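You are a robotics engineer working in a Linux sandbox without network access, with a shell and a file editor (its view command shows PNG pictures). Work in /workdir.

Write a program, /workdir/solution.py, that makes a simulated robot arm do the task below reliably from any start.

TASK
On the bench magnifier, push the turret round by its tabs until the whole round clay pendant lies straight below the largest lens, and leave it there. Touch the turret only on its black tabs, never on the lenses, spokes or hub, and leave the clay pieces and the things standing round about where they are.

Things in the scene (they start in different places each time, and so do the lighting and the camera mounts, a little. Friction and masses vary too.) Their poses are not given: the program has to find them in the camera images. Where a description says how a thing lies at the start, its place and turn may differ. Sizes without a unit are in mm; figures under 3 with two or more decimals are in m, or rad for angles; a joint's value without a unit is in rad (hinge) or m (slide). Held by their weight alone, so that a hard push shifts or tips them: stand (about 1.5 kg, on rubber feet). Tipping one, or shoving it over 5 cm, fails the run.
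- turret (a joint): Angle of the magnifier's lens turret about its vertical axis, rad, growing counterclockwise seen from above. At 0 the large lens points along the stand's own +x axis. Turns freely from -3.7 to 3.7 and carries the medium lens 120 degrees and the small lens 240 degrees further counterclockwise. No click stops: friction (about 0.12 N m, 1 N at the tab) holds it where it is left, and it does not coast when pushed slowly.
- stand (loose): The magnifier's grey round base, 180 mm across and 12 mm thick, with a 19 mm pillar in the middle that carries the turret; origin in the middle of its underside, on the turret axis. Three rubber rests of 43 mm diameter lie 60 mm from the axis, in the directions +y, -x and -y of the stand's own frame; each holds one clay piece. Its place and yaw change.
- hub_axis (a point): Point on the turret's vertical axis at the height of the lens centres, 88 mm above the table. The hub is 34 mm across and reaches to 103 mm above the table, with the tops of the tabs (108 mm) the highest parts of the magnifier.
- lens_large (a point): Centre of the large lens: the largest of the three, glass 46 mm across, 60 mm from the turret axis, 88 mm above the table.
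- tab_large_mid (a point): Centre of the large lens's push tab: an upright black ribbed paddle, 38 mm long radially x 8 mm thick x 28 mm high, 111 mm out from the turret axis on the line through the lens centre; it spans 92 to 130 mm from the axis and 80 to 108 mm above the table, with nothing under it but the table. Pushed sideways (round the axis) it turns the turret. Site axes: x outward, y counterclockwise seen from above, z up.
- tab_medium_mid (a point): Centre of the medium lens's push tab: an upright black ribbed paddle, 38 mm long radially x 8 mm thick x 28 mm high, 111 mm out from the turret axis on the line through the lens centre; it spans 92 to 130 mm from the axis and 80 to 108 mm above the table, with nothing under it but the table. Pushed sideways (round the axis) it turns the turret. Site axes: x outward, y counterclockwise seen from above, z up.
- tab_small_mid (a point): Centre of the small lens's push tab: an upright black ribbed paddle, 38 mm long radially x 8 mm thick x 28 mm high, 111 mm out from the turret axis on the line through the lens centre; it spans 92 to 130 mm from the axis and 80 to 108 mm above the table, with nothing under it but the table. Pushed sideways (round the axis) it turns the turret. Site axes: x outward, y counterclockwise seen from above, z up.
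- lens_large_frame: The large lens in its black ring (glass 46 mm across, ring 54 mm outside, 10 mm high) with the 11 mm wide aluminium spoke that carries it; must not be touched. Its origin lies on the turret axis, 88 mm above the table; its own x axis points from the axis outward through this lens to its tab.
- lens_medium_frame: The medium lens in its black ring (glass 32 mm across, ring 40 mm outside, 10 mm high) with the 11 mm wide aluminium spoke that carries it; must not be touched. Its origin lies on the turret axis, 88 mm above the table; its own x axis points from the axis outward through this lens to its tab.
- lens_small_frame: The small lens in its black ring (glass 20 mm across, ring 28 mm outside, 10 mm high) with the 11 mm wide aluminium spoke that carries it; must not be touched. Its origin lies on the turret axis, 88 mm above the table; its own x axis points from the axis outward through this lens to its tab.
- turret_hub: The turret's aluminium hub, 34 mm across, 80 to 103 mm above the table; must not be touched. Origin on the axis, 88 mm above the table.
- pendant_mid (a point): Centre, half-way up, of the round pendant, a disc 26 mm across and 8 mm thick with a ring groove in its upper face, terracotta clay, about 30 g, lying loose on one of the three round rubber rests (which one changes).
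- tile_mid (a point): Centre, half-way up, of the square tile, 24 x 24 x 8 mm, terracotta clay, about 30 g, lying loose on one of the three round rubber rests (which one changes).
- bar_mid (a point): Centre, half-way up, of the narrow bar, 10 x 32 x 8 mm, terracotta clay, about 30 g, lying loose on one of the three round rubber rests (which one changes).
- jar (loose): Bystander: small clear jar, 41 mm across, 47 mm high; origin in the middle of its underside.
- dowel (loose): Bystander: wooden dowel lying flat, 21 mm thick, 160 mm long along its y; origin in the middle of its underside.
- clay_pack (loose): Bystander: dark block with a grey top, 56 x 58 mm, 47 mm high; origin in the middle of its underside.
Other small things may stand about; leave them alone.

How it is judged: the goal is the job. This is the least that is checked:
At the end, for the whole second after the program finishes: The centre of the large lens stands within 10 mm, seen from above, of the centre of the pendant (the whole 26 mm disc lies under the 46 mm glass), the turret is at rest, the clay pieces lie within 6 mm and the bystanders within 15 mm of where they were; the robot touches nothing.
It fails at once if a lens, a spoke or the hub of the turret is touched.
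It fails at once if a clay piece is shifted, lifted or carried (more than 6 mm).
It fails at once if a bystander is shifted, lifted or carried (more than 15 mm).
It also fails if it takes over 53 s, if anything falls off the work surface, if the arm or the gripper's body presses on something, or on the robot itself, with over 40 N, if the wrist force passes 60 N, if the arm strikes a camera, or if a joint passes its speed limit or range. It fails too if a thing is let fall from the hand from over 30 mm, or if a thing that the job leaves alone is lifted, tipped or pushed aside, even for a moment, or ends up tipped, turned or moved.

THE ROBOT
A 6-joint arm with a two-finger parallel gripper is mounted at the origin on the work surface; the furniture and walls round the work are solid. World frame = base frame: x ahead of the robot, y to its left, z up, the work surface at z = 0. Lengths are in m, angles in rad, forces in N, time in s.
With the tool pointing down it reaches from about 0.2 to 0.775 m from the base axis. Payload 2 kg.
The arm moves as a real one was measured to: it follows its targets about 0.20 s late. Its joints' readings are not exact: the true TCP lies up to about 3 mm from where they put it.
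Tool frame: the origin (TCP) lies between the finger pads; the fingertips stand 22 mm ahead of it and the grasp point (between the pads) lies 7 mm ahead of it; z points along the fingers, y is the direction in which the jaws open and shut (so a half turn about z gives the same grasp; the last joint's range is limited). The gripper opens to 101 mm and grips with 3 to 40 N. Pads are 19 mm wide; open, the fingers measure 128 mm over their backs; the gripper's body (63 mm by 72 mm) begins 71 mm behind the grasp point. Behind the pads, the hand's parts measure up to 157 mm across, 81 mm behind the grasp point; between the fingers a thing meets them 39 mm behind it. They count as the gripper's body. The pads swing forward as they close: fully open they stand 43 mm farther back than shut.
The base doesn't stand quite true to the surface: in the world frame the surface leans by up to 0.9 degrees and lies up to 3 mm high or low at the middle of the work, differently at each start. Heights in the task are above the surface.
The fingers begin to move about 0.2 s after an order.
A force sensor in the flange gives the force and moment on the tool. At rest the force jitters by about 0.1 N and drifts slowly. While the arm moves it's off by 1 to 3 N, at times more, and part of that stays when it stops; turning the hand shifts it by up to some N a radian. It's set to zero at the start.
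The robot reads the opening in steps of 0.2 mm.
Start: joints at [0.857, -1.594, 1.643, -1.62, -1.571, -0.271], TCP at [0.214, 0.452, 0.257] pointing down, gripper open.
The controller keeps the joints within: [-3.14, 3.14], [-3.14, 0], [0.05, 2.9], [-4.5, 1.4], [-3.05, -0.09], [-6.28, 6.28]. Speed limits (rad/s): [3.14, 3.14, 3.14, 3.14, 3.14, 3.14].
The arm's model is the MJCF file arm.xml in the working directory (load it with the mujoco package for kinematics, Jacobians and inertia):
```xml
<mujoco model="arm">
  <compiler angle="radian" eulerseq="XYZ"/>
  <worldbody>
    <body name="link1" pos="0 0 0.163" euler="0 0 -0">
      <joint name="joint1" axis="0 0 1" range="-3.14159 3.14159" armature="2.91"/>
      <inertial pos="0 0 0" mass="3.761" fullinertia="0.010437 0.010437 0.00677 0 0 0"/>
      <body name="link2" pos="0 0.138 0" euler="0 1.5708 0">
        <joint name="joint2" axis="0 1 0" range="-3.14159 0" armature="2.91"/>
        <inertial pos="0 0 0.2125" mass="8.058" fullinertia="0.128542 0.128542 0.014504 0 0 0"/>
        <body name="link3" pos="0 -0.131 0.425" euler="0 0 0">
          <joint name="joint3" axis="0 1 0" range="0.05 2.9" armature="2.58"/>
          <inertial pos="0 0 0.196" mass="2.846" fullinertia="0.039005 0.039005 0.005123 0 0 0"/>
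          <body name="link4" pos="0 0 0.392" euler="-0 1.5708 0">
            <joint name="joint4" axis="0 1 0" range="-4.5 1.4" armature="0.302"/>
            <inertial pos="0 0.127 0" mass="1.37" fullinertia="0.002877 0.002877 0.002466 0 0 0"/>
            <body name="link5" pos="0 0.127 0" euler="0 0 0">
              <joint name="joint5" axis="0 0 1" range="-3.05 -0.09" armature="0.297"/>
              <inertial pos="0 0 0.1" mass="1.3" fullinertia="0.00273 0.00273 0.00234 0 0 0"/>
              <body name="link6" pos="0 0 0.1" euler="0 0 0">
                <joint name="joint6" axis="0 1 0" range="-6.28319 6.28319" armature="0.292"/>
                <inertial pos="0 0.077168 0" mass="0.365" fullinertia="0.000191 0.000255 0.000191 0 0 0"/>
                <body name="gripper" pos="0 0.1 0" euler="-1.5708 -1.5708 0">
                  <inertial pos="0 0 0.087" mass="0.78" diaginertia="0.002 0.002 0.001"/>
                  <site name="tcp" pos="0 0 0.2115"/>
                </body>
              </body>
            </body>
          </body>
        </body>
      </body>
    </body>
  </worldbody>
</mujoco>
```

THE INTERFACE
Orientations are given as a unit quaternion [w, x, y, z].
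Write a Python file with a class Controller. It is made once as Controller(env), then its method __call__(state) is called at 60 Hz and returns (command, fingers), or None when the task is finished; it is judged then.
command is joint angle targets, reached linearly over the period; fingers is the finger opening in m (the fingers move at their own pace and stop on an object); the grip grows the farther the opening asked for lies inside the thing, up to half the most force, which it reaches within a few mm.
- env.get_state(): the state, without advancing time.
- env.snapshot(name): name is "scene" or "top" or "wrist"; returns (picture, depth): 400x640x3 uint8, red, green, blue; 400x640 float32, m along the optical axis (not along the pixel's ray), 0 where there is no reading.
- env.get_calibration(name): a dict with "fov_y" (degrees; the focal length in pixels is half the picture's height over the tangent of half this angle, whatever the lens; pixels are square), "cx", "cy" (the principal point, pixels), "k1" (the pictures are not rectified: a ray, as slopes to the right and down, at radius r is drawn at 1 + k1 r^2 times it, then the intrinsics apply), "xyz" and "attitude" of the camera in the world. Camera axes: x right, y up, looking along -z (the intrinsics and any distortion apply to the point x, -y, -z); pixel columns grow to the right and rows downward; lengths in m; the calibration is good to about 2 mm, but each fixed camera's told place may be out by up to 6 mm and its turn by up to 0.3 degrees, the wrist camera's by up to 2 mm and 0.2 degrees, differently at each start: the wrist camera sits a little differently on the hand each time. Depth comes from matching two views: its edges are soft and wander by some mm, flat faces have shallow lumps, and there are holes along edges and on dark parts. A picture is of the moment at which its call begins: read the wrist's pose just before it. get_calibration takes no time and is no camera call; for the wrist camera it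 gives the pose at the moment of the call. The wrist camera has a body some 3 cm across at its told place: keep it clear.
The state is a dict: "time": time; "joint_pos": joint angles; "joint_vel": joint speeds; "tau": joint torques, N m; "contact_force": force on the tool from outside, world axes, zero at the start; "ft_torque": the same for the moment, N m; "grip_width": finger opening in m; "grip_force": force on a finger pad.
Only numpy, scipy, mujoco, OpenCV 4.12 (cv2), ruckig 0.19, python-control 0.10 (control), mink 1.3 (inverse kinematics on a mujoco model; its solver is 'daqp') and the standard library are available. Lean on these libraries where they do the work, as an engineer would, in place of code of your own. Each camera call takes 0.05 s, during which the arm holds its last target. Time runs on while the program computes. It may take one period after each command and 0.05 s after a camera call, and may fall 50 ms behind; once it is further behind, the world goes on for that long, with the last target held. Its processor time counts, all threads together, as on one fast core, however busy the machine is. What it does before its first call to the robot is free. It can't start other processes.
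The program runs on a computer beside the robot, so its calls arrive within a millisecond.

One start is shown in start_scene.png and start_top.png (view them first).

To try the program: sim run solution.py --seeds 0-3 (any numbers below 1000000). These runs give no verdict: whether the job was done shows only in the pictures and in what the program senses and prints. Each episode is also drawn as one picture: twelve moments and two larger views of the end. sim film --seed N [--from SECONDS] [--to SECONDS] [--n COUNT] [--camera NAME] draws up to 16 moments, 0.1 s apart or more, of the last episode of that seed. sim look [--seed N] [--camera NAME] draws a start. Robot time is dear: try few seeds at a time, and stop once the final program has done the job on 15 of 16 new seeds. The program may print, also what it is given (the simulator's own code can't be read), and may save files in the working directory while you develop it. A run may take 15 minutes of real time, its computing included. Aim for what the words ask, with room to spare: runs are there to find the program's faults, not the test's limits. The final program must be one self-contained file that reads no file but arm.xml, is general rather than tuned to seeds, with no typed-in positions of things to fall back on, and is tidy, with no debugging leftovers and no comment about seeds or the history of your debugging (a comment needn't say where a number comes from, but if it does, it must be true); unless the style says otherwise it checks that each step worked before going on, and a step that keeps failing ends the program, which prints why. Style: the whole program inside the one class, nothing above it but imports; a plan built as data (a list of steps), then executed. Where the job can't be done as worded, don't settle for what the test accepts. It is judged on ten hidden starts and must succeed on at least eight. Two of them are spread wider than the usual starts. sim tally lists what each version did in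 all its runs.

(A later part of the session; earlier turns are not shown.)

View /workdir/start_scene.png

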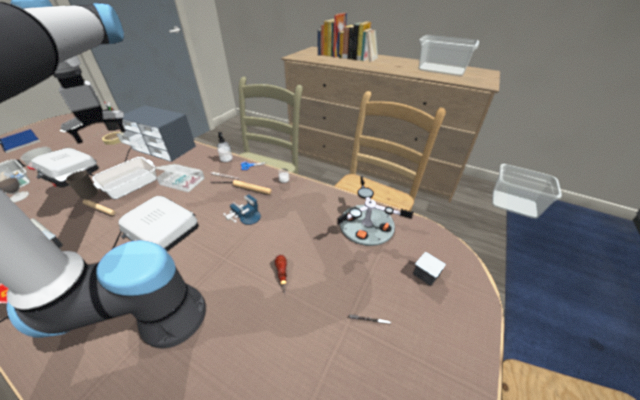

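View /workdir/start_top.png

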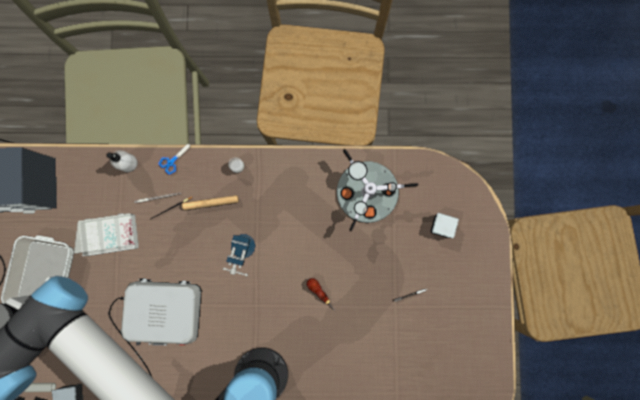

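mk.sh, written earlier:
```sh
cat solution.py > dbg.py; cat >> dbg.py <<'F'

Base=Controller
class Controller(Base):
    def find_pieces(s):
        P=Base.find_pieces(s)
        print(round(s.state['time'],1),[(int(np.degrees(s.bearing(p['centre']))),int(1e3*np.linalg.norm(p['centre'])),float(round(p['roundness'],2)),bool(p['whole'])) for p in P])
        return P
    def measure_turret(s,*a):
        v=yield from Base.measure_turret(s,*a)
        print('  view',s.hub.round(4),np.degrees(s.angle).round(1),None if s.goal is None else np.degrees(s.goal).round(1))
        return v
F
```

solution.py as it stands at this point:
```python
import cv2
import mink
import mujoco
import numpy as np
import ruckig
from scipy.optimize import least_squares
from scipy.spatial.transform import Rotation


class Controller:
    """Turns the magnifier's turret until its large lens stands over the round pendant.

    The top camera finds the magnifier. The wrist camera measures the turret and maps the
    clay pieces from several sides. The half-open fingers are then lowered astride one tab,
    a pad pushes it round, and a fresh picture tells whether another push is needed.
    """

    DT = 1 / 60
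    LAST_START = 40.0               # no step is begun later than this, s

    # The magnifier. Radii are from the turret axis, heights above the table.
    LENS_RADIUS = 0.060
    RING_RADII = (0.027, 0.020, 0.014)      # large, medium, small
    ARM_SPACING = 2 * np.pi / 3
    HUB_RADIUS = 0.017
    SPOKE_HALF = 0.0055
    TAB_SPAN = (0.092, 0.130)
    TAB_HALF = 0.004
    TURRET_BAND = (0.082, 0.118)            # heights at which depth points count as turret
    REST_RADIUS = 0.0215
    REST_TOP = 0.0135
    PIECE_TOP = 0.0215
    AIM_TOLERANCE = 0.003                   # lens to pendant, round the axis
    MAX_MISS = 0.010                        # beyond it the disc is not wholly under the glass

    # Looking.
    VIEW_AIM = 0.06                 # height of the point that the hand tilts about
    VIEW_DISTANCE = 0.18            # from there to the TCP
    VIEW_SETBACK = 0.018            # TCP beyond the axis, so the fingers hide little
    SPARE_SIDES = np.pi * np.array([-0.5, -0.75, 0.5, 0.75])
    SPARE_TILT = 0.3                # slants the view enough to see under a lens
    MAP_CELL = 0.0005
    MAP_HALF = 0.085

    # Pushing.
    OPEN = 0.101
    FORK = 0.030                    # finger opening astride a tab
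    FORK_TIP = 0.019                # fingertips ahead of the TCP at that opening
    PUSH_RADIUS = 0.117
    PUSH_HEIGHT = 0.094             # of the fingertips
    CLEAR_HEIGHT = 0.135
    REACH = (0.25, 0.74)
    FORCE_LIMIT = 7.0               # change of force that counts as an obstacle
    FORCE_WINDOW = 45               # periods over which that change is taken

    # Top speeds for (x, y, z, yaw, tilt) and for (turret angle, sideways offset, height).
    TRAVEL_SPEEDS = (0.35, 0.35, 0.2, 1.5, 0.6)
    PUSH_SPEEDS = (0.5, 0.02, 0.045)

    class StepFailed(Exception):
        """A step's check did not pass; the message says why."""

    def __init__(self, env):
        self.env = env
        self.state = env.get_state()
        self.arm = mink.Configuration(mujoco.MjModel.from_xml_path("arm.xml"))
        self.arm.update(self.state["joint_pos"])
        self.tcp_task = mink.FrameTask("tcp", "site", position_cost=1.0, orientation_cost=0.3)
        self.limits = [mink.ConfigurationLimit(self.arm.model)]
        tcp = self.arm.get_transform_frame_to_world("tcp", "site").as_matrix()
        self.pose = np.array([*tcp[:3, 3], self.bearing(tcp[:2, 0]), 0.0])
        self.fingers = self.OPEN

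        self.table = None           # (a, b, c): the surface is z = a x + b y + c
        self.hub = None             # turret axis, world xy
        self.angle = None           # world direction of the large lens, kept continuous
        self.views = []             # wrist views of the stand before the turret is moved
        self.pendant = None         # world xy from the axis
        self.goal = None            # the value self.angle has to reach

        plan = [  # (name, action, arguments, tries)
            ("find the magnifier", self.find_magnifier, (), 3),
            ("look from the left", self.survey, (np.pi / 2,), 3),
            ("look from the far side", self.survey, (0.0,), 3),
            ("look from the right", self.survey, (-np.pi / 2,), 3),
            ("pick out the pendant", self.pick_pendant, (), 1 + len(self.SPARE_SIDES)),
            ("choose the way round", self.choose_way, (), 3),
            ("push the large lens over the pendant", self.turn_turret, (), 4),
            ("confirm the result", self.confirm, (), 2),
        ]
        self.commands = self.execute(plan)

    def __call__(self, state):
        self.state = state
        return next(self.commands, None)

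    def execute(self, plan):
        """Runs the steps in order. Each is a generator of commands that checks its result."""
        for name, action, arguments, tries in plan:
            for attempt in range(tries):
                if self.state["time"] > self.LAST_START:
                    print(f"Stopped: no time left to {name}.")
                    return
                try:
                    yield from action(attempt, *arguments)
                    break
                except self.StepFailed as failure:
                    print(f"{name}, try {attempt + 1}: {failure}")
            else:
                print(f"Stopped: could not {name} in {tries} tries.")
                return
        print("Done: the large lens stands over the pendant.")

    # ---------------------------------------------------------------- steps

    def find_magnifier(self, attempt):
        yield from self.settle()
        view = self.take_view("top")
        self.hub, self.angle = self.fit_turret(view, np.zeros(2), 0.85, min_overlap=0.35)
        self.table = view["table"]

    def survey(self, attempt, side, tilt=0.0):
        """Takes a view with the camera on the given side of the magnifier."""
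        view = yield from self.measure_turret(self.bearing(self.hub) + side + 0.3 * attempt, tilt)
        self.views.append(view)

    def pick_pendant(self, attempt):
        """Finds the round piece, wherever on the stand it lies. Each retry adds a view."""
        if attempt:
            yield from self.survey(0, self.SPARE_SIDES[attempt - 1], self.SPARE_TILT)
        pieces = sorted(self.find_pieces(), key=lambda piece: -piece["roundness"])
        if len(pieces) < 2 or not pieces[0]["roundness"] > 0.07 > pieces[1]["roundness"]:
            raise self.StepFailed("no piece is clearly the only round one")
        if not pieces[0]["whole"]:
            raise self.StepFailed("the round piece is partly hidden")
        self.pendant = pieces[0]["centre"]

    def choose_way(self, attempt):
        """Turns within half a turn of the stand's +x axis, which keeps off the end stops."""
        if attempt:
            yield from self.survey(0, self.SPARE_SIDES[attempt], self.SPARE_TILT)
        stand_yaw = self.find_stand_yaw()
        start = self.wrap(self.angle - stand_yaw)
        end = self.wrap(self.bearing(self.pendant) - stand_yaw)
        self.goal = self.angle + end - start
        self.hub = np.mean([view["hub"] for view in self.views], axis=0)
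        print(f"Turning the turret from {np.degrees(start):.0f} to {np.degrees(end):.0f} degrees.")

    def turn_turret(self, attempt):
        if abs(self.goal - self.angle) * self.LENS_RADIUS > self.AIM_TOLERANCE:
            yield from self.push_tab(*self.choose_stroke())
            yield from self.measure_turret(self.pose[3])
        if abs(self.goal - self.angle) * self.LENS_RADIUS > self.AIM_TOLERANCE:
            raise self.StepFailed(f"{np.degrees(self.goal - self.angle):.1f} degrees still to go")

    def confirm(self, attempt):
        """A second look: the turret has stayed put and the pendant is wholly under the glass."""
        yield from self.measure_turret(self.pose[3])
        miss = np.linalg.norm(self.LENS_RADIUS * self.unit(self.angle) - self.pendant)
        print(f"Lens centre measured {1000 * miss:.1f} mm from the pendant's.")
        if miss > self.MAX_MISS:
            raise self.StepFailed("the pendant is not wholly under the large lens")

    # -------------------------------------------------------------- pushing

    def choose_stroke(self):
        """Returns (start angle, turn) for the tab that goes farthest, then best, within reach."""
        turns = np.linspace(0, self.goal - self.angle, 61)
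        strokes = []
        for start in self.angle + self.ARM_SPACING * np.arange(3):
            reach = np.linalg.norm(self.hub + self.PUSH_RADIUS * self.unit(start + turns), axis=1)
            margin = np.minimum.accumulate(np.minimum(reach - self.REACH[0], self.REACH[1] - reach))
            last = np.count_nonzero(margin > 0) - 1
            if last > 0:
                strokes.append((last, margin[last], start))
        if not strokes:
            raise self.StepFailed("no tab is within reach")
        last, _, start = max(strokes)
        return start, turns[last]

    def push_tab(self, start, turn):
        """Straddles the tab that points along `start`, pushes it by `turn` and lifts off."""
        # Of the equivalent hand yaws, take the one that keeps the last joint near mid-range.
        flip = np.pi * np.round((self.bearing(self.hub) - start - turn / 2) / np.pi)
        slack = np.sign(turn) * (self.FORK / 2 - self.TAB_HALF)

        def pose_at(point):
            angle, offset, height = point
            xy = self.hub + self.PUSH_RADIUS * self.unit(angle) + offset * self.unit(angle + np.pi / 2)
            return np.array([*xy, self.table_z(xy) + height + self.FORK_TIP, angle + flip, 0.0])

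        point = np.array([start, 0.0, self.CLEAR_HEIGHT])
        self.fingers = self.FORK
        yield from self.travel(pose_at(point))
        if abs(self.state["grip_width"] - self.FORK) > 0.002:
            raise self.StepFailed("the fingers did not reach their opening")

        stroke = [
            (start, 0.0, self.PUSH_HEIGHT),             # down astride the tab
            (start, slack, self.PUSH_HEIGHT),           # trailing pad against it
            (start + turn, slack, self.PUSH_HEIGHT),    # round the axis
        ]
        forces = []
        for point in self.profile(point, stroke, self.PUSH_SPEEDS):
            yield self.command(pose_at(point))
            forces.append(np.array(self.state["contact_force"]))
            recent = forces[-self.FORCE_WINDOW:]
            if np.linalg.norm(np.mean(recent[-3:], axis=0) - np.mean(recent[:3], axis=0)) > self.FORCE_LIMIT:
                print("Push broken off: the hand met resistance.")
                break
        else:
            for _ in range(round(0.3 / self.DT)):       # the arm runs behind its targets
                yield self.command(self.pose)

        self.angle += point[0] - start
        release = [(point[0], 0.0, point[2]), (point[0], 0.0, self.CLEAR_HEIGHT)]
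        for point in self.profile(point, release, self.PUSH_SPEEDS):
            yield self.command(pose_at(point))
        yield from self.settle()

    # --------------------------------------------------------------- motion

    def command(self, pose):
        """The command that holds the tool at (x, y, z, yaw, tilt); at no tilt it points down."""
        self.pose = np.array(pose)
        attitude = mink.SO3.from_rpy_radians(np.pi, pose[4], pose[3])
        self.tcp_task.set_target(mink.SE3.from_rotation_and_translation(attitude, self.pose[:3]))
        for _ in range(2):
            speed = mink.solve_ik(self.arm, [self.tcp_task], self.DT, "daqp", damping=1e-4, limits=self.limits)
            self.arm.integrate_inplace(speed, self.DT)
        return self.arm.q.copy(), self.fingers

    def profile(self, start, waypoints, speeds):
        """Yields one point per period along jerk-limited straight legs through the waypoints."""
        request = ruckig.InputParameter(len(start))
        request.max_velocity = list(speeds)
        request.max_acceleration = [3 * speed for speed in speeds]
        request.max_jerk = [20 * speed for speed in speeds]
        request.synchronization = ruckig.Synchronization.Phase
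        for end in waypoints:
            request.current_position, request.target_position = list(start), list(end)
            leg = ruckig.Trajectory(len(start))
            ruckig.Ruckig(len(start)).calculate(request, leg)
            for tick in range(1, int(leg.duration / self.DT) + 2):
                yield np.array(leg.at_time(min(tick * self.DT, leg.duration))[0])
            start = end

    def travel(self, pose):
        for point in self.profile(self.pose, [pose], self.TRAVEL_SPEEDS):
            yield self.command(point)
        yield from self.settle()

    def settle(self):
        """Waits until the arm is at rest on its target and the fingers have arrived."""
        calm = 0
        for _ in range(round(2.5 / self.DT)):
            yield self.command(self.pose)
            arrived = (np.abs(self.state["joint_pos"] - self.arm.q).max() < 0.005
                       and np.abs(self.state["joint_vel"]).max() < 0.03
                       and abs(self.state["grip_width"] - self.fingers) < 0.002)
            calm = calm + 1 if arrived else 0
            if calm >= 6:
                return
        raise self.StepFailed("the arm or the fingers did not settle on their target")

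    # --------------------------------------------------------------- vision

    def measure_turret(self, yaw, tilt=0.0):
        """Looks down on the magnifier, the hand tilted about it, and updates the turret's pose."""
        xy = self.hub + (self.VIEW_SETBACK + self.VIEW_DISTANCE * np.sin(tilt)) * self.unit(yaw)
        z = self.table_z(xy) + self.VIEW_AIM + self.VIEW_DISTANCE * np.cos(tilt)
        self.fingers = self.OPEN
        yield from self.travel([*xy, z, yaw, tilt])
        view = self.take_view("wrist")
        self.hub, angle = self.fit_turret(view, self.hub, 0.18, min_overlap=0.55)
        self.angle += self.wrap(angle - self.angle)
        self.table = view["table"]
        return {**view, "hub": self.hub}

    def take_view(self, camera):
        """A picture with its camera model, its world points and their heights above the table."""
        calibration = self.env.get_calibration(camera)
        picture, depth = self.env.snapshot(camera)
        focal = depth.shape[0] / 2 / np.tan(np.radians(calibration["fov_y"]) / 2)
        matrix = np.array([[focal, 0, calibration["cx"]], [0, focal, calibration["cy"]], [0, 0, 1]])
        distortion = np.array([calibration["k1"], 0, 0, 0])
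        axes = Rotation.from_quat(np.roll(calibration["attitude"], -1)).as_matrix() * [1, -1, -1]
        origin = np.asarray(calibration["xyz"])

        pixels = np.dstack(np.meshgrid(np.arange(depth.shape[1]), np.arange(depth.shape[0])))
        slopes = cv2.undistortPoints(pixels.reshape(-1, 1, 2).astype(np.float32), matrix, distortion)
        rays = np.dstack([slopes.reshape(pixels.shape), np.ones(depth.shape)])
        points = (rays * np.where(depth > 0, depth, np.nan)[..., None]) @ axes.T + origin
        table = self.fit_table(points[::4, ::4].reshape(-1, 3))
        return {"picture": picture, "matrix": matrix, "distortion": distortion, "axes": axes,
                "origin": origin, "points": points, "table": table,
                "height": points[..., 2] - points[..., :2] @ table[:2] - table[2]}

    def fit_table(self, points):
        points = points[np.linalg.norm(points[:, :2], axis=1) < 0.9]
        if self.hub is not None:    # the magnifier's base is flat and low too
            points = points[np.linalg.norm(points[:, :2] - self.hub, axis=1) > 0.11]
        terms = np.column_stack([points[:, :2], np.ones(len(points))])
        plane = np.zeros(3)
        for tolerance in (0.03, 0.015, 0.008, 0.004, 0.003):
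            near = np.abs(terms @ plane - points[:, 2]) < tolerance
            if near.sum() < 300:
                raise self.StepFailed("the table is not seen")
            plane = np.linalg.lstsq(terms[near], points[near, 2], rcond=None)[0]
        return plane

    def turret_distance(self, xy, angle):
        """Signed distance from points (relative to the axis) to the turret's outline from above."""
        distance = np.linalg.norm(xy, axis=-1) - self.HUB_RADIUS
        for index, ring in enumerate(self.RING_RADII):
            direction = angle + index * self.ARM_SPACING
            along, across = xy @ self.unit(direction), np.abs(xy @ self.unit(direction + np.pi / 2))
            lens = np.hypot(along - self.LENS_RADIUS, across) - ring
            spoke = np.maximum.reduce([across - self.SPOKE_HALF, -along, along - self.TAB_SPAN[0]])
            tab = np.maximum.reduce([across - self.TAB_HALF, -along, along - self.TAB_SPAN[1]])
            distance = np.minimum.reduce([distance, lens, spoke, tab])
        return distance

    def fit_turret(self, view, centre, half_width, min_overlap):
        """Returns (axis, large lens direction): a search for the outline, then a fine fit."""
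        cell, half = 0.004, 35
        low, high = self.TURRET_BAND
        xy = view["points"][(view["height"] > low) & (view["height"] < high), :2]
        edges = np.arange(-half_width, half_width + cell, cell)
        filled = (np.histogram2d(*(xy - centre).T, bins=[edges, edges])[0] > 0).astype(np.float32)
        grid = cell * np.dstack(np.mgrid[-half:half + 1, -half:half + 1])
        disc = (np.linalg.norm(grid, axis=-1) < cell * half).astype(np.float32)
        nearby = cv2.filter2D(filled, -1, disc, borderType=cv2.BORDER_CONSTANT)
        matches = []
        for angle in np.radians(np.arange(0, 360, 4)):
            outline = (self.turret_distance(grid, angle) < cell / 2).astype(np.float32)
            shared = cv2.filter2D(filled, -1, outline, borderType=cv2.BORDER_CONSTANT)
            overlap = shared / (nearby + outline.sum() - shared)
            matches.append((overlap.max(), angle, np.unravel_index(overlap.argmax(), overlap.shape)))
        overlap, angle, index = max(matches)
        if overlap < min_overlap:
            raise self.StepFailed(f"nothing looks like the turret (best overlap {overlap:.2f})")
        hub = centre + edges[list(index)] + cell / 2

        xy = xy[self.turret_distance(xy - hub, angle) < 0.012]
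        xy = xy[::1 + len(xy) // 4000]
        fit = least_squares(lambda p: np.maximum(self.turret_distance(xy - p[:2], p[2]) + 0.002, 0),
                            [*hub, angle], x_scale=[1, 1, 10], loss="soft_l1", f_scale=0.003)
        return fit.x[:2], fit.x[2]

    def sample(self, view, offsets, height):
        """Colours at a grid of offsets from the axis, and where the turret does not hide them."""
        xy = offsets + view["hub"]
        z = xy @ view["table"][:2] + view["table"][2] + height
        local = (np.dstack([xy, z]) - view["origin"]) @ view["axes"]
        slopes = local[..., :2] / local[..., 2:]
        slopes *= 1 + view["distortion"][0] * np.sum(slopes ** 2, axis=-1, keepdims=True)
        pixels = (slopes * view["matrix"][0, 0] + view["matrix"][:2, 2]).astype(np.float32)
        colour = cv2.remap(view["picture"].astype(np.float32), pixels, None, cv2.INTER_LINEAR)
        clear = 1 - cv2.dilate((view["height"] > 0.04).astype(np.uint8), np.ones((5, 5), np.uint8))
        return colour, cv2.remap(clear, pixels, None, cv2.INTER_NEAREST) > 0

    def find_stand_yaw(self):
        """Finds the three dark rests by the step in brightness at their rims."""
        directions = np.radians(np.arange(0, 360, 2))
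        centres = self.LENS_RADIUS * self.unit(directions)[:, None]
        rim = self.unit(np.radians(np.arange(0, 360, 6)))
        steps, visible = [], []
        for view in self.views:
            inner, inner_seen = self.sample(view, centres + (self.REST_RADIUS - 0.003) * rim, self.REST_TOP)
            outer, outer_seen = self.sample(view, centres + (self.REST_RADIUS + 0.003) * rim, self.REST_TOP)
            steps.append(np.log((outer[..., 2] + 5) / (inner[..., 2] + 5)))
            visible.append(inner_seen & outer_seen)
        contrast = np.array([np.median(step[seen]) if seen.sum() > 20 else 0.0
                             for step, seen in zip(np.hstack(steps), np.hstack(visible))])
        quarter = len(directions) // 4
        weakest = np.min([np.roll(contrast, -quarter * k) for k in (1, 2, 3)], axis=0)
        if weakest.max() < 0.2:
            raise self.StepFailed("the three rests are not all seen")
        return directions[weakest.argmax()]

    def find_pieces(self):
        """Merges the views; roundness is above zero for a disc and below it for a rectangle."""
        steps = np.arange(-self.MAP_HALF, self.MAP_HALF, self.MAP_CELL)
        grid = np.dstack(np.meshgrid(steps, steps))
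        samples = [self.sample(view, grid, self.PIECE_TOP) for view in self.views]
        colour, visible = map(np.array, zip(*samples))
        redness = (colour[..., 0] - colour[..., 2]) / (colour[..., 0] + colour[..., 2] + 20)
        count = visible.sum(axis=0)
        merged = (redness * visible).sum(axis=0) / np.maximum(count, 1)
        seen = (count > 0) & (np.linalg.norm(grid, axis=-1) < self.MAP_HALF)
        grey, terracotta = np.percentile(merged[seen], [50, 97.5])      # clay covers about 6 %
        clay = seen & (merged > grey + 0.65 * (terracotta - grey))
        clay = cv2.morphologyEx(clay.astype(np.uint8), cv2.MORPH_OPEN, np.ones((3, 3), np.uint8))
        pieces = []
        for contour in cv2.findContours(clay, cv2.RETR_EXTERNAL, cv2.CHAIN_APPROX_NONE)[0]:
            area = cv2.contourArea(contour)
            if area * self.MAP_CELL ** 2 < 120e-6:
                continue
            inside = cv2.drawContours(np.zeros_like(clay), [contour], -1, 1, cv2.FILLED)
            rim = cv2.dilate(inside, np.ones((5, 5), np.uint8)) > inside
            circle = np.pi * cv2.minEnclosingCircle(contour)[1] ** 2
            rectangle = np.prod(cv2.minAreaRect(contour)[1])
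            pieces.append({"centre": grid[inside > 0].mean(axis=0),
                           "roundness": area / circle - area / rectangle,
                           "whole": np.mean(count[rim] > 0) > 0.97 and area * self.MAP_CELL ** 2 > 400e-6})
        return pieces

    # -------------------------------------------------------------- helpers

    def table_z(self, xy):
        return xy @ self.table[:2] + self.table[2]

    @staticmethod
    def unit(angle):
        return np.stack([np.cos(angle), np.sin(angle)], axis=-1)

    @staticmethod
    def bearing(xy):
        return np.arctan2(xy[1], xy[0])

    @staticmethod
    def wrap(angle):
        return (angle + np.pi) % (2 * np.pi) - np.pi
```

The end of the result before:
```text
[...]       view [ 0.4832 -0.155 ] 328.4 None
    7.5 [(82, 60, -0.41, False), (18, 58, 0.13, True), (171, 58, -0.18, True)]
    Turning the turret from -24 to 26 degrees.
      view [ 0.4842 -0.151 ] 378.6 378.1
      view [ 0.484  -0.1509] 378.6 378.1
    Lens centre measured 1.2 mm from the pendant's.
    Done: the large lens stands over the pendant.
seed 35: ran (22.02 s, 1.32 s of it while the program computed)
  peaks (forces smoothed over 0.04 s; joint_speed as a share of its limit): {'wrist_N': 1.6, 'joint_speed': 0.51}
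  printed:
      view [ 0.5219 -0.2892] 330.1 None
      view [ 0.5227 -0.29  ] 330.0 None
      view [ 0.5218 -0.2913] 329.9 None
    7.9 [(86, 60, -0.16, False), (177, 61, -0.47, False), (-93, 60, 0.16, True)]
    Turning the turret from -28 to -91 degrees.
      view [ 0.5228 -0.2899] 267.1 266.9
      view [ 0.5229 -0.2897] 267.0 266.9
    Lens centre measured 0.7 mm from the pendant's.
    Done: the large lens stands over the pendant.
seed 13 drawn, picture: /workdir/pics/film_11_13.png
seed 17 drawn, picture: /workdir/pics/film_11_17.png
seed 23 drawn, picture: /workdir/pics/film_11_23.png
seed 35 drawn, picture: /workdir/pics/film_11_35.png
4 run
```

```bash
cd /workdir; python - <<'E'
s=open('solution.py').read()
def rep(a,b):
    global s
    assert a in s,a
    s=s.replace(a,b)
a=s.index("        pieces = sorted(self.find_pieces()"); b=s.index("    def choose_way")
s=s[:a]+'''        discs = [piece for piece in self.find_pieces() if piece["whole"] and piece["roundness"] > 0]
        if len(discs) != 1:
            raise self.StepFailed(f"{len(discs)} round pieces are in full view")
        self.pendant = discs[0]["centre"]

'''+s[b:]
rep('''        if abs(self.state["grip_width"] - self.FORK) > 0.002:
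            raise self.StepFailed("the fingers did not reach their opening")
''','')
rep('''        """A second look: the turret has stayed put and the pendant is wholly under the glass."""
        yield from self.measure_turret(self.pose[3])
''','''        """A last look, from over the large lens: has the turret stayed over the pendant?"""
        facing = self.bearing(self.hub)
        yield from self.measure_turret(facing + self.wrap(self.angle - facing),
                                       setback=self.LENS_RADIUS - self.CAMERA_OFFSET)
''')
rep("def measure_turret(self, yaw, tilt=0.0):","def measure_turret(self, yaw, tilt=0.0, setback=VIEW_SETBACK):")
rep("(self.VIEW_SETBACK + self","(setback + self")
rep("    VIEW_SETBACK = 0.018            # TCP beyond the axis, so the fingers hide little\n","    VIEW_SETBACK = 0.018            # TCP from the axis towards the camera: frames the turret\n    CAMERA_OFFSET = 0.086           # wrist camera from the TCP, along the tool's x\n")
rep("""            area = cv2.contourArea(contour)
            if area * self.MAP_CELL ** 2 < 120e-6:
""","""            area = cv2.contourArea(contour)
            if area * self.MAP_CELL ** 2 < self.MIN_DISC_AREA:
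""")
rep(" > 0.97 and area * self.MAP_CELL ** 2 > 400e-6})"," > 0.97})")
rep("    PIECE_TOP = 0.0215\n","    PIECE_TOP = 0.0215\n    MIN_DISC_AREA = 370e-6                  # 70 % of the pendant's face\n")
rep("LAST_START = 40.0 ","LAST_START = 42.0 ")
open('solution.py','w').write(s)
E
sim run solution.py --seeds 100-107
```

```text
seed 100: ran (29.12 s, 1.82 s of it while the program computed)
  peaks (forces smoothed over 0.04 s; joint_speed as a share of its limit): {'wrist_N': 1.6, 'joint_speed': 0.5}
  printed:
    pick out the pendant, try 1: 0 round pieces are in full view
    pick out the pendant, try 2: 0 round pieces are in full view
    Turning the turret from 32 to -90 degrees.
    Lens centre measured 1.2 mm from the pendant's.
    Done: the large lens stands over the pendant.
seed 101: ran (29.02 s, 1.19 s of it while the program computed)
  peaks (forces smoothed over 0.04 s; joint_speed as a share of its limit): {'wrist_N': 1.85, 'joint_speed': 0.48}
  printed:
    Turning the turret from -13 to 179 degrees.
    Lens centre measured 3.0 mm from the pendant's.
    Done: the large lens stands over the pendant.
seed 102: ran (22.72 s, 1.57 s of it while the program computed)
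  peaks (forces smoothed over 0.04 s; joint_speed as a share of its limit): {'wrist_N': 1.98, 'joint_speed': 0.49}
  printed:
    Turning the turret from 14 to 85 degrees.
    Lens centre measured 3.3 mm from the pendant's.
    Done: the large lens stands over the pendant.
seed 103: ran (28.96 s, 1.57 s of it while the program computed)
  peaks (forces smoothed over 0.04 s; joint_speed as a share of its limit): {'wrist_N': 1.65, 'joint_speed': 0.49}
  printed:
    Turning the turret from 25 to -174 degrees.
    Lens centre measured 1.2 mm from the pendant's.
    Done: the large lens stands over the pendant.
seed 104: ran (23.62 s, 1.63 s of it while the program computed)
  peaks (forces smoothed over 0.04 s; joint_speed as a share of its limit): {'wrist_N': 1.97, 'joint_speed': 0.52}
  printed:
    Turning the turret from -9 to 71 degrees.
    Lens centre measured 4.4 mm from the pendant's.
    Done: the large lens stands over the pendant.
seed 105: ran (28.49 s, 1.52 s of it while the program computed)
  peaks (forces smoothed over 0.04 s; joint_speed as a share of its limit): {'wrist_N': 1.76, 'joint_speed': 0.48}
  printed:
    Turning the turret from -12 to -180 degrees.
    Lens centre measured 0.9 mm from the pendant's.
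    Done: the large lens stands over the pendant.
seed 106: ran (23.21 s, 1.61 s of it while the program computed)
  peaks (forces smoothed over 0.04 s; joint_speed as a share of its limit): {'wrist_N': 1.94, 'joint_speed': 0.49}
  printed:
    Turning the turret from 31 to 102 degrees.
    Lens centre measured 1.8 mm from the pendant's.
    Done: the large lens stands over the pendant.
seed 107: ran (22.95 s, 1.72 s of it while the program computed)
  peaks (forces smoothed over 0.04 s; joint_speed as a share of its limit): {'wrist_N': 1.8, 'joint_speed': 0.49}
  printed:
    Turning the turret from -1 to 75 degrees.
    Lens centre measured 0.5 mm from the pendant's.
    Done: the large lens stands over the pendant.
seed 100 drawn, picture: /workdir/pics/film_19_100.png
seed 101 drawn, picture: /workdir/pics/film_19_101.png
seed 102 drawn, picture: /workdir/pics/film_19_102.png
seed 103 drawn, picture: /workdir/pics/film_19_103.png
seed 104 drawn, picture: /workdir/pics/film_19_104.png
seed 105 drawn, picture: /workdir/pics/film_19_105.png
seed 106 drawn, picture: /workdir/pics/film_19_106.png
seed 107 drawn, picture: /workdir/pics/film_19_107.png
8 run
```

```bash
cd /workdir; cat > ends.py <<'E'
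import cv2,numpy as np,sys
T=[]
for f in sys.argv[1:]:
    I=cv2.imread(f)[675:675+260,150:450]; I=cv2.resize(I,None,fx=1.6,fy=1.6,interpolation=cv2.INTER_CUBIC); cv2.putText(I,f[-7:-4],(5,25),0,.8,(0,255,255),2); T.append(I)
cv2.imwrite('m.png',np.vstack([np.hstack(T[i:i+4]) for i in range(0,len(T),4)]))
E
python ends.py pics/film_19_10?.png
```

View /workdir/m.png

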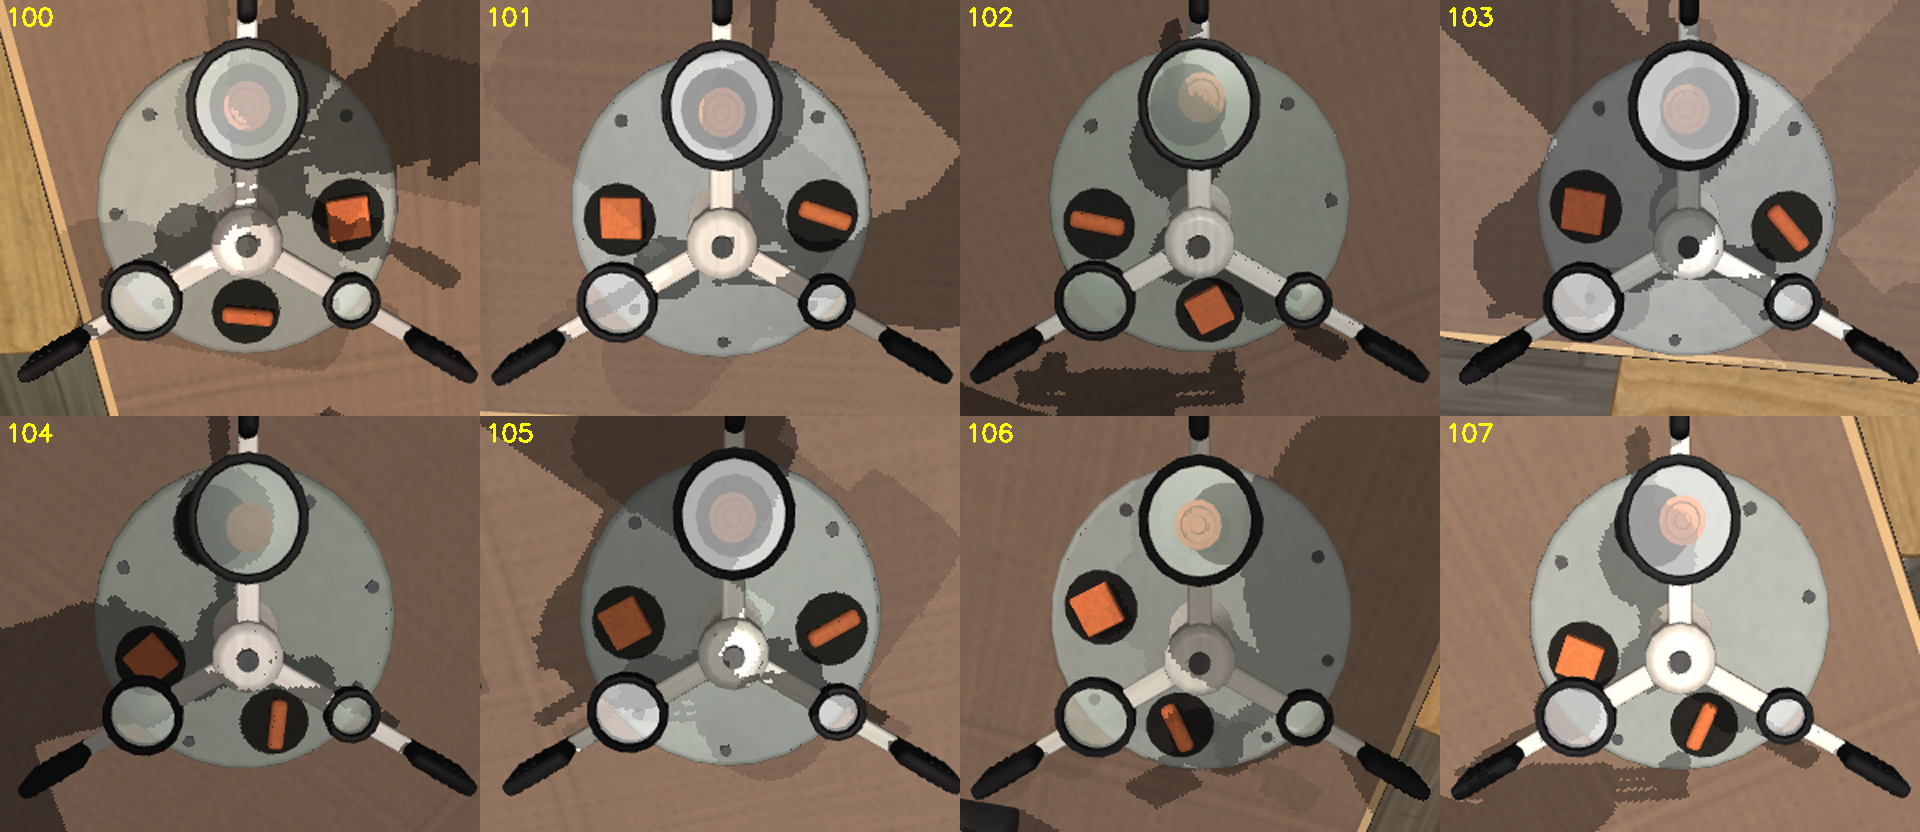

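```bash
cd /workdir; sim run solution.py --seeds 108-115 | grep -v drawn; python ends.py $(ls pics/film_*_10[89].png pics/film_*_11[0-5].png); sim tally; sed -n 1,175p solution.py
```

View /workdir/m.png

```text
seed 108: ran (24.27 s, 1.59 s of it while the program computed)
  peaks (forces smoothed over 0.04 s; joint_speed as a share of its limit): {'wrist_N': 1.6, 'joint_speed': 0.52}
  printed:
    Turning the turret from -18 to -109 degrees.
    Lens centre measured 1.5 mm from the pendant's.
    Done: the large lens stands over the pendant.
seed 109: ran (25.09 s, 1.52 s of it while the program computed)
  peaks (forces smoothed over 0.04 s; joint_speed as a share of its limit): {'wrist_N': 1.61, 'joint_speed': 0.47}
  printed:
    pick out the pendant, try 1: 0 round pieces are in full view
    Turning the turret from -29 to 91 degrees.
    Lens centre measured 3.2 mm from the pendant's.
    Done: the large lens stands over the pendant.
seed 110: ran (23.64 s, 1.59 s of it while the program computed)
  peaks (forces smoothed over 0.04 s; joint_speed as a share of its limit): {'wrist_N': 1.66, 'joint_speed': 0.49}
  printed:
    Turning the turret from -19 to 88 degrees.
    Lens centre measured 0.4 mm from the pendant's.
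    Done: the large lens stands over the pendant.
seed 111: ran (23.21 s, 1.56 s of it while the program computed)
  peaks (forces smoothed over 0.04 s; joint_speed as a share of its limit): {'wrist_N': 1.77, 'joint_speed': 0.49}
  printed:
    Turning the turret from 18 to 96 degrees.
    Lens centre measured 3.6 mm from the pendant's.
    Done: the large lens stands over the pendant.
seed 112: ran (22.5 s, 1.5 s of it while the program computed)
  peaks (forces smoothed over 0.04 s; joint_speed as a share of its limit): {'wrist_N': 1.74, 'joint_speed': 0.5}
  printed:
    Turning the turret from -29 to -88 degrees.
    Lens centre measured 2.4 mm from the pendant's.
    Done: the large lens stands over the pendant.
seed 113: ran (25.73 s, 1.62 s of it while the program computed)
  peaks (forces smoothed over 0.04 s; joint_speed as a share of its limit): {'wrist_N': 1.57, 'joint_speed': 0.47}
  printed:
    pick out the pendant, try 1: 0 round pieces are in full view
    Turning the turret from 23 to -89 degrees.
    Lens centre measured 1.2 mm from the pendant's.
    Done: the large lens stands over the pendant.
seed 114: ran (25.53 s, 1.57 s of it while the program computed)
  peaks (forces smoothed over 0.04 s; joint_speed as a share of its limit): {'wrist_N': 1.6, 'joint_speed': 0.49}
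  printed:
    Turning the turret from 7 to -91 degrees.
    Lens centre measured 0.9 mm from the pendant's.
    Done: the large lens stands over the pendant.
seed 115: ran (28.76 s, 1.44 s of it while the program computed)
  peaks (forces smoothed over 0.04 s; joint_speed as a share of its limit): {'wrist_N': 1.78, 'joint_speed': 0.48}
  printed:
    Turning the turret from -9 to 169 degrees.
    Lens centre measured 0.9 mm from the pendant's.
    Done: the large lens stands over the pendant.
8 run
version 1, probe0.py: 1 runs, on seeds 1; peak wrist force 0 N, highest fall 0 mm, largest shift of a thing to be left alone 0 mm
version 2, probe1.py: 3 runs, on seeds 1-3; peak wrist force 1 N, highest fall 0 mm, largest shift of a thing to be left alone 0 mm
version 3, solution.py: 3 runs, on seeds 0-2; peak wrist force 2 N, highest fall 0 mm, largest shift of a thing to be left alone 0 mm
version 4, dbg.py: 4 runs, on seeds 13,17,23,35; peak wrist force 2 N, highest fall 0 mm, largest shift of a thing to be left alone 0 mm
version 5, solution.py as it stands: 16 runs, on seeds 100-115; peak wrist force 2 N, highest fall 0 mm, largest shift of a thing to be left alone 0 mm
import cv2
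import mink
import mujoco
import numpy as np
import ruckig
from scipy.optimize import least_squares
from scipy.spatial.transform import Rotation


class Controller:
    """Turns the magnifier's turret until its large lens stands over the round pendant.

    The top camera finds the magnifier. The wrist camera measures the turret and maps the
    clay pieces from several sides. The half-open fingers are then lowered astride one tab,
    a pad pushes it round, and a fresh picture tells whether another push is needed.
    """

    DT = 1 / 60
    LAST_START = 42.0               # no step is begun later than this, s

    # The magnifier. Radii are from the turret axis, heights above the table.
    LENS_RADIUS = 0.060
    RING_RADII = (0.027, 0.020, 0.014)      # large, medium, small
    ARM_SPACING = 2 * np.pi / 3
    HUB_RADIUS = 0.017
    SPOKE_HALF = 0.0055
    TAB_SPAN = (0.092, 0.130)
    TAB_HALF = 0.004
    TURRET_BAND = (0.082, 0.118)            # heights at which depth points count as turret
    REST_RADIUS = 0.0215
    REST_TOP = 0.0135
    PIECE_TOP = 0.0215
    MIN_DISC_AREA = 370e-6                  # 70 % of the pendant's face
    AIM_TOLERANCE = 0.003                   # lens to pendant, round the axis
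    MAX_MISS = 0.010                        # beyond it the disc is not wholly under the glass

    # Looking.
    VIEW_AIM = 0.06                 # height of the point that the hand tilts about
    VIEW_DISTANCE = 0.18            # from there to the TCP
    VIEW_SETBACK = 0.018            # TCP from the axis towards the camera: frames the turret
    CAMERA_OFFSET = 0.086           # wrist camera from the TCP, along the tool's x
    SPARE_SIDES = np.pi * np.array([-0.5, -0.75, 0.5, 0.75])
    SPARE_TILT = 0.3                # slants the view enough to see under a lens
    MAP_CELL = 0.0005
    MAP_HALF = 0.085

    # Pushing.
    OPEN = 0.101
    FORK = 0.030                    # finger opening astride a tab
    FORK_TIP = 0.019                # fingertips ahead of the TCP at that opening
    PUSH_RADIUS = 0.117
    PUSH_HEIGHT = 0.094             # of the fingertips
    CLEAR_HEIGHT = 0.135
    REACH = (0.25, 0.74)
    FORCE_LIMIT = 7.0               # change of force that counts as an obstacle
    FORCE_WINDOW = 45               # periods over which that change is taken

    # Top speeds for (x, y, z, yaw, tilt) and for (turret angle, sideways offset, height).
    TRAVEL_SPEEDS = (0.35, 0.35, 0.2, 1.5, 0.6)
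    PUSH_SPEEDS = (0.5, 0.02, 0.045)

    class StepFailed(Exception):
        """A step's check did not pass; the message says why."""

    def __init__(self, env):
        self.env = env
        self.state = env.get_state()
        self.arm = mink.Configuration(mujoco.MjModel.from_xml_path("arm.xml"))
        self.arm.update(self.state["joint_pos"])
        self.tcp_task = mink.FrameTask("tcp", "site", position_cost=1.0, orientation_cost=0.3)
        self.limits = [mink.ConfigurationLimit(self.arm.model)]
        tcp = self.arm.get_transform_frame_to_world("tcp", "site").as_matrix()
        self.pose = np.array([*tcp[:3, 3], self.bearing(tcp[:2, 0]), 0.0])
        self.fingers = self.OPEN

        self.table = None           # (a, b, c): the surface is z = a x + b y + c
        self.hub = None             # turret axis, world xy
        self.angle = None           # world direction of the large lens, kept continuous
        self.views = []             # wrist views of the stand before the turret is moved
        self.pendant = None         # world xy from the axis
        self.goal = None            # the value self.angle has to reach

        plan = [  # (name, action, arguments, tries)
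            ("find the magnifier", self.find_magnifier, (), 3),
            ("look from the left", self.survey, (np.pi / 2,), 3),
            ("look from the far side", self.survey, (0.0,), 3),
            ("look from the right", self.survey, (-np.pi / 2,), 3),
            ("pick out the pendant", self.pick_pendant, (), 1 + len(self.SPARE_SIDES)),
            ("choose the way round", self.choose_way, (), 3),
            ("push the large lens over the pendant", self.turn_turret, (), 4),
            ("confirm the result", self.confirm, (), 2),
        ]
        self.commands = self.execute(plan)

    def __call__(self, state):
        self.state = state
        return next(self.commands, None)

    def execute(self, plan):
        """Runs the steps in order. Each is a generator of commands that checks its result."""
        for name, action, arguments, tries in plan:
            for attempt in range(tries):
                if self.state["time"] > self.LAST_START:
                    print(f"Stopped: no time left to {name}.")
                    return
                try:
                    yield from action(attempt, *arguments)
                    break
                except self.StepFailed as failure:
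                    print(f"{name}, try {attempt + 1}: {failure}")
            else:
                print(f"Stopped: could not {name} in {tries} tries.")
                return
        print("Done: the large lens stands over the pendant.")

    # ---------------------------------------------------------------- steps

    def find_magnifier(self, attempt):
        yield from self.settle()
        view = self.take_view("top")
        self.hub, self.angle = self.fit_turret(view, np.zeros(2), 0.85, min_overlap=0.35)
        self.table = view["table"]

    def survey(self, attempt, side, tilt=0.0):
        """Takes a view with the camera on the given side of the magnifier."""
        view = yield from self.measure_turret(self.bearing(self.hub) + side + 0.3 * attempt, tilt)
        self.views.append(view)

    def pick_pendant(self, attempt):
        """Finds the round piece, wherever on the stand it lies. Each retry adds a view."""
        if attempt:
            yield from self.survey(0, self.SPARE_SIDES[attempt - 1], self.SPARE_TILT)
        discs = [piece for piece in self.find_pieces() if piece["whole"] and piece["roundness"] > 0]
        if len(discs) != 1:
            raise self.StepFailed(f"{len(discs)} round pieces are in full view")
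        self.pendant = discs[0]["centre"]

    def choose_way(self, attempt):
        """Turns within half a turn of the stand's +x axis, which keeps off the end stops."""
        if attempt:
            yield from self.survey(0, self.SPARE_SIDES[attempt], self.SPARE_TILT)
        stand_yaw = self.find_stand_yaw()
        start = self.wrap(self.angle - stand_yaw)
        end = self.wrap(self.bearing(self.pendant) - stand_yaw)
        self.goal = self.angle + end - start
        self.hub = np.mean([view["hub"] for view in self.views], axis=0)
        print(f"Turning the turret from {np.degrees(start):.0f} to {np.degrees(end):.0f} degrees.")

    def turn_turret(self, attempt):
        if abs(self.goal - self.angle) * self.LENS_RADIUS > self.AIM_TOLERANCE:
            yield from self.push_tab(*self.choose_stroke())
            yield from self.measure_turret(self.pose[3])
        if abs(self.goal - self.angle) * self.LENS_RADIUS > self.AIM_TOLERANCE:
            raise self.StepFailed(f"{np.degrees(self.goal - self.angle):.1f} degrees still to go")

    def confirm(self, attempt):
        """A last look, from over the large lens: has the turret stayed over the pendant?"""
        facing = self.bearing(self.hub)
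        yield from self.measure_turret(facing + self.wrap(self.angle - facing),
                                       setback=self.LENS_RADIUS - self.CAMERA_OFFSET)
        miss = np.linalg.norm(self.LENS_RADIUS * self.unit(self.angle) - self.pendant)
        print(f"Lens centre measured {1000 * miss:.1f} mm from the pendant's.")
        if miss > self.MAX_MISS:
            raise self.StepFailed("the pendant is not wholly under the large lens")

    # -------------------------------------------------------------- pushing

    def choose_stroke(self):
        """Returns (start angle, turn) for the tab that goes farthest, then best, within reach."""
        turns = np.linspace(0, self.goal - self.angle, 61)
        strokes = []
        for start in self.angle + self.ARM_SPACING * np.arange(3):
            reach = np.linalg.norm(self.hub + self.PUSH_RADIUS * self.unit(start + turns), axis=1)
            margin = np.minimum.accumulate(np.minimum(reach - self.REACH[0], self.REACH[1] - reach))
            last = np.count_nonzero(margin > 0) - 1
```

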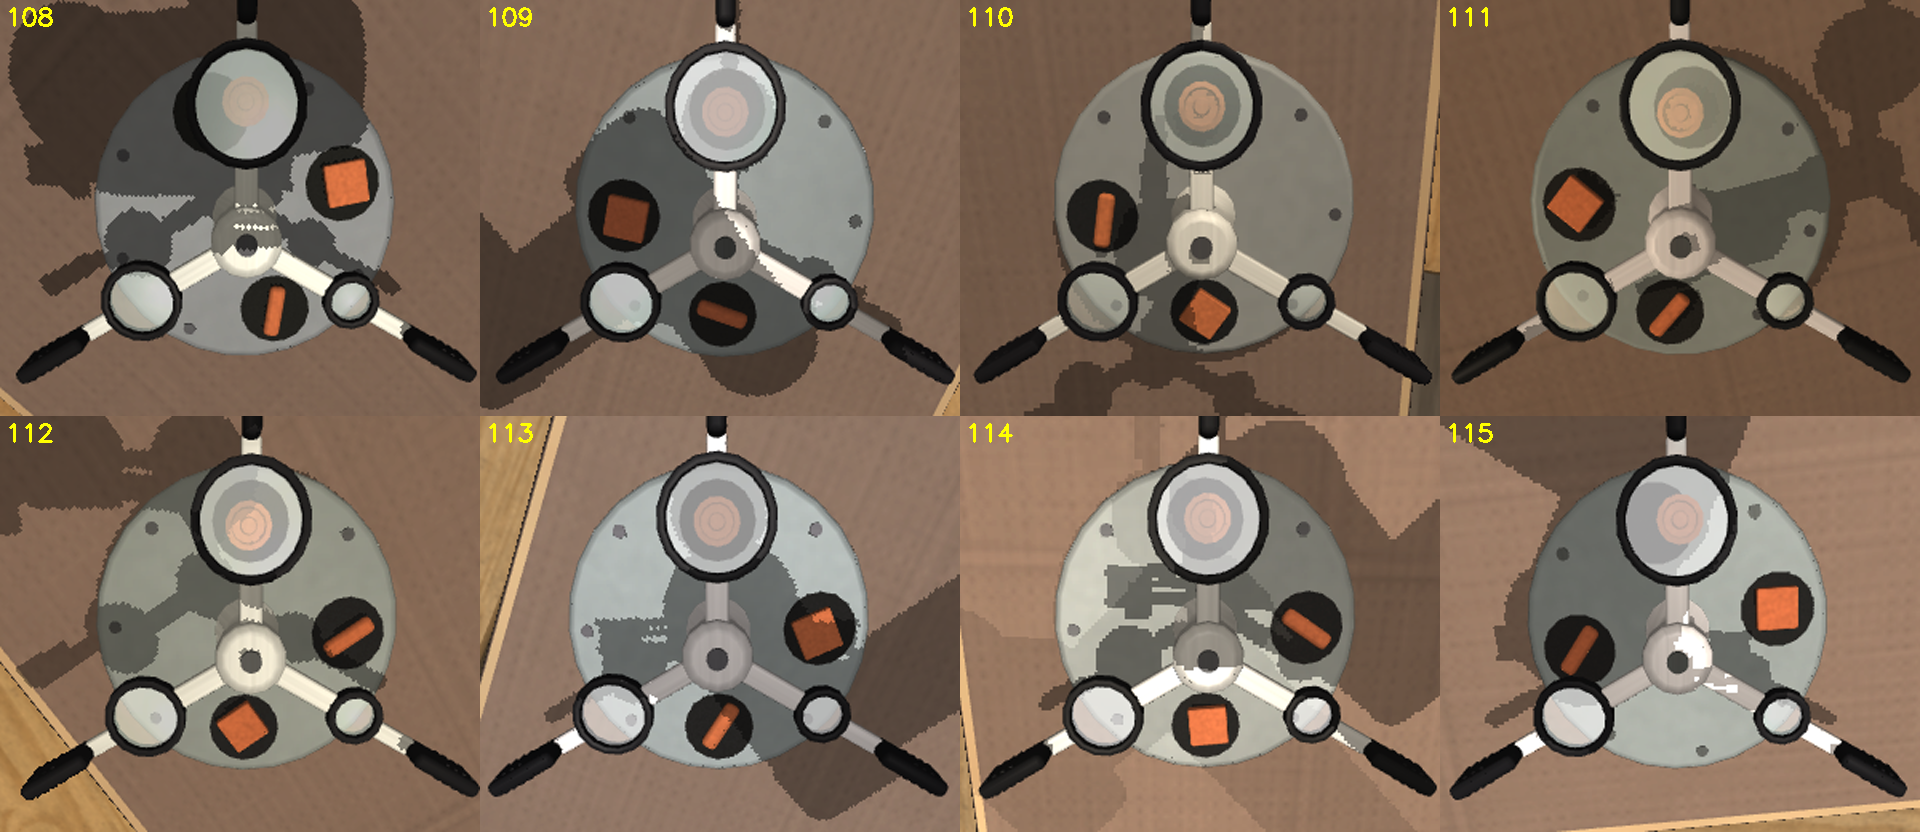

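```bash
cd /workdir; rm -rf probe0.py probe1.py dbg.py mk.sh an.py show.py offline.py ends.py l.txt m.png m2.png data __pycache__; ls
```

```text
arm.xml
pics
solution.py
start_scene.png
start_top.png
```

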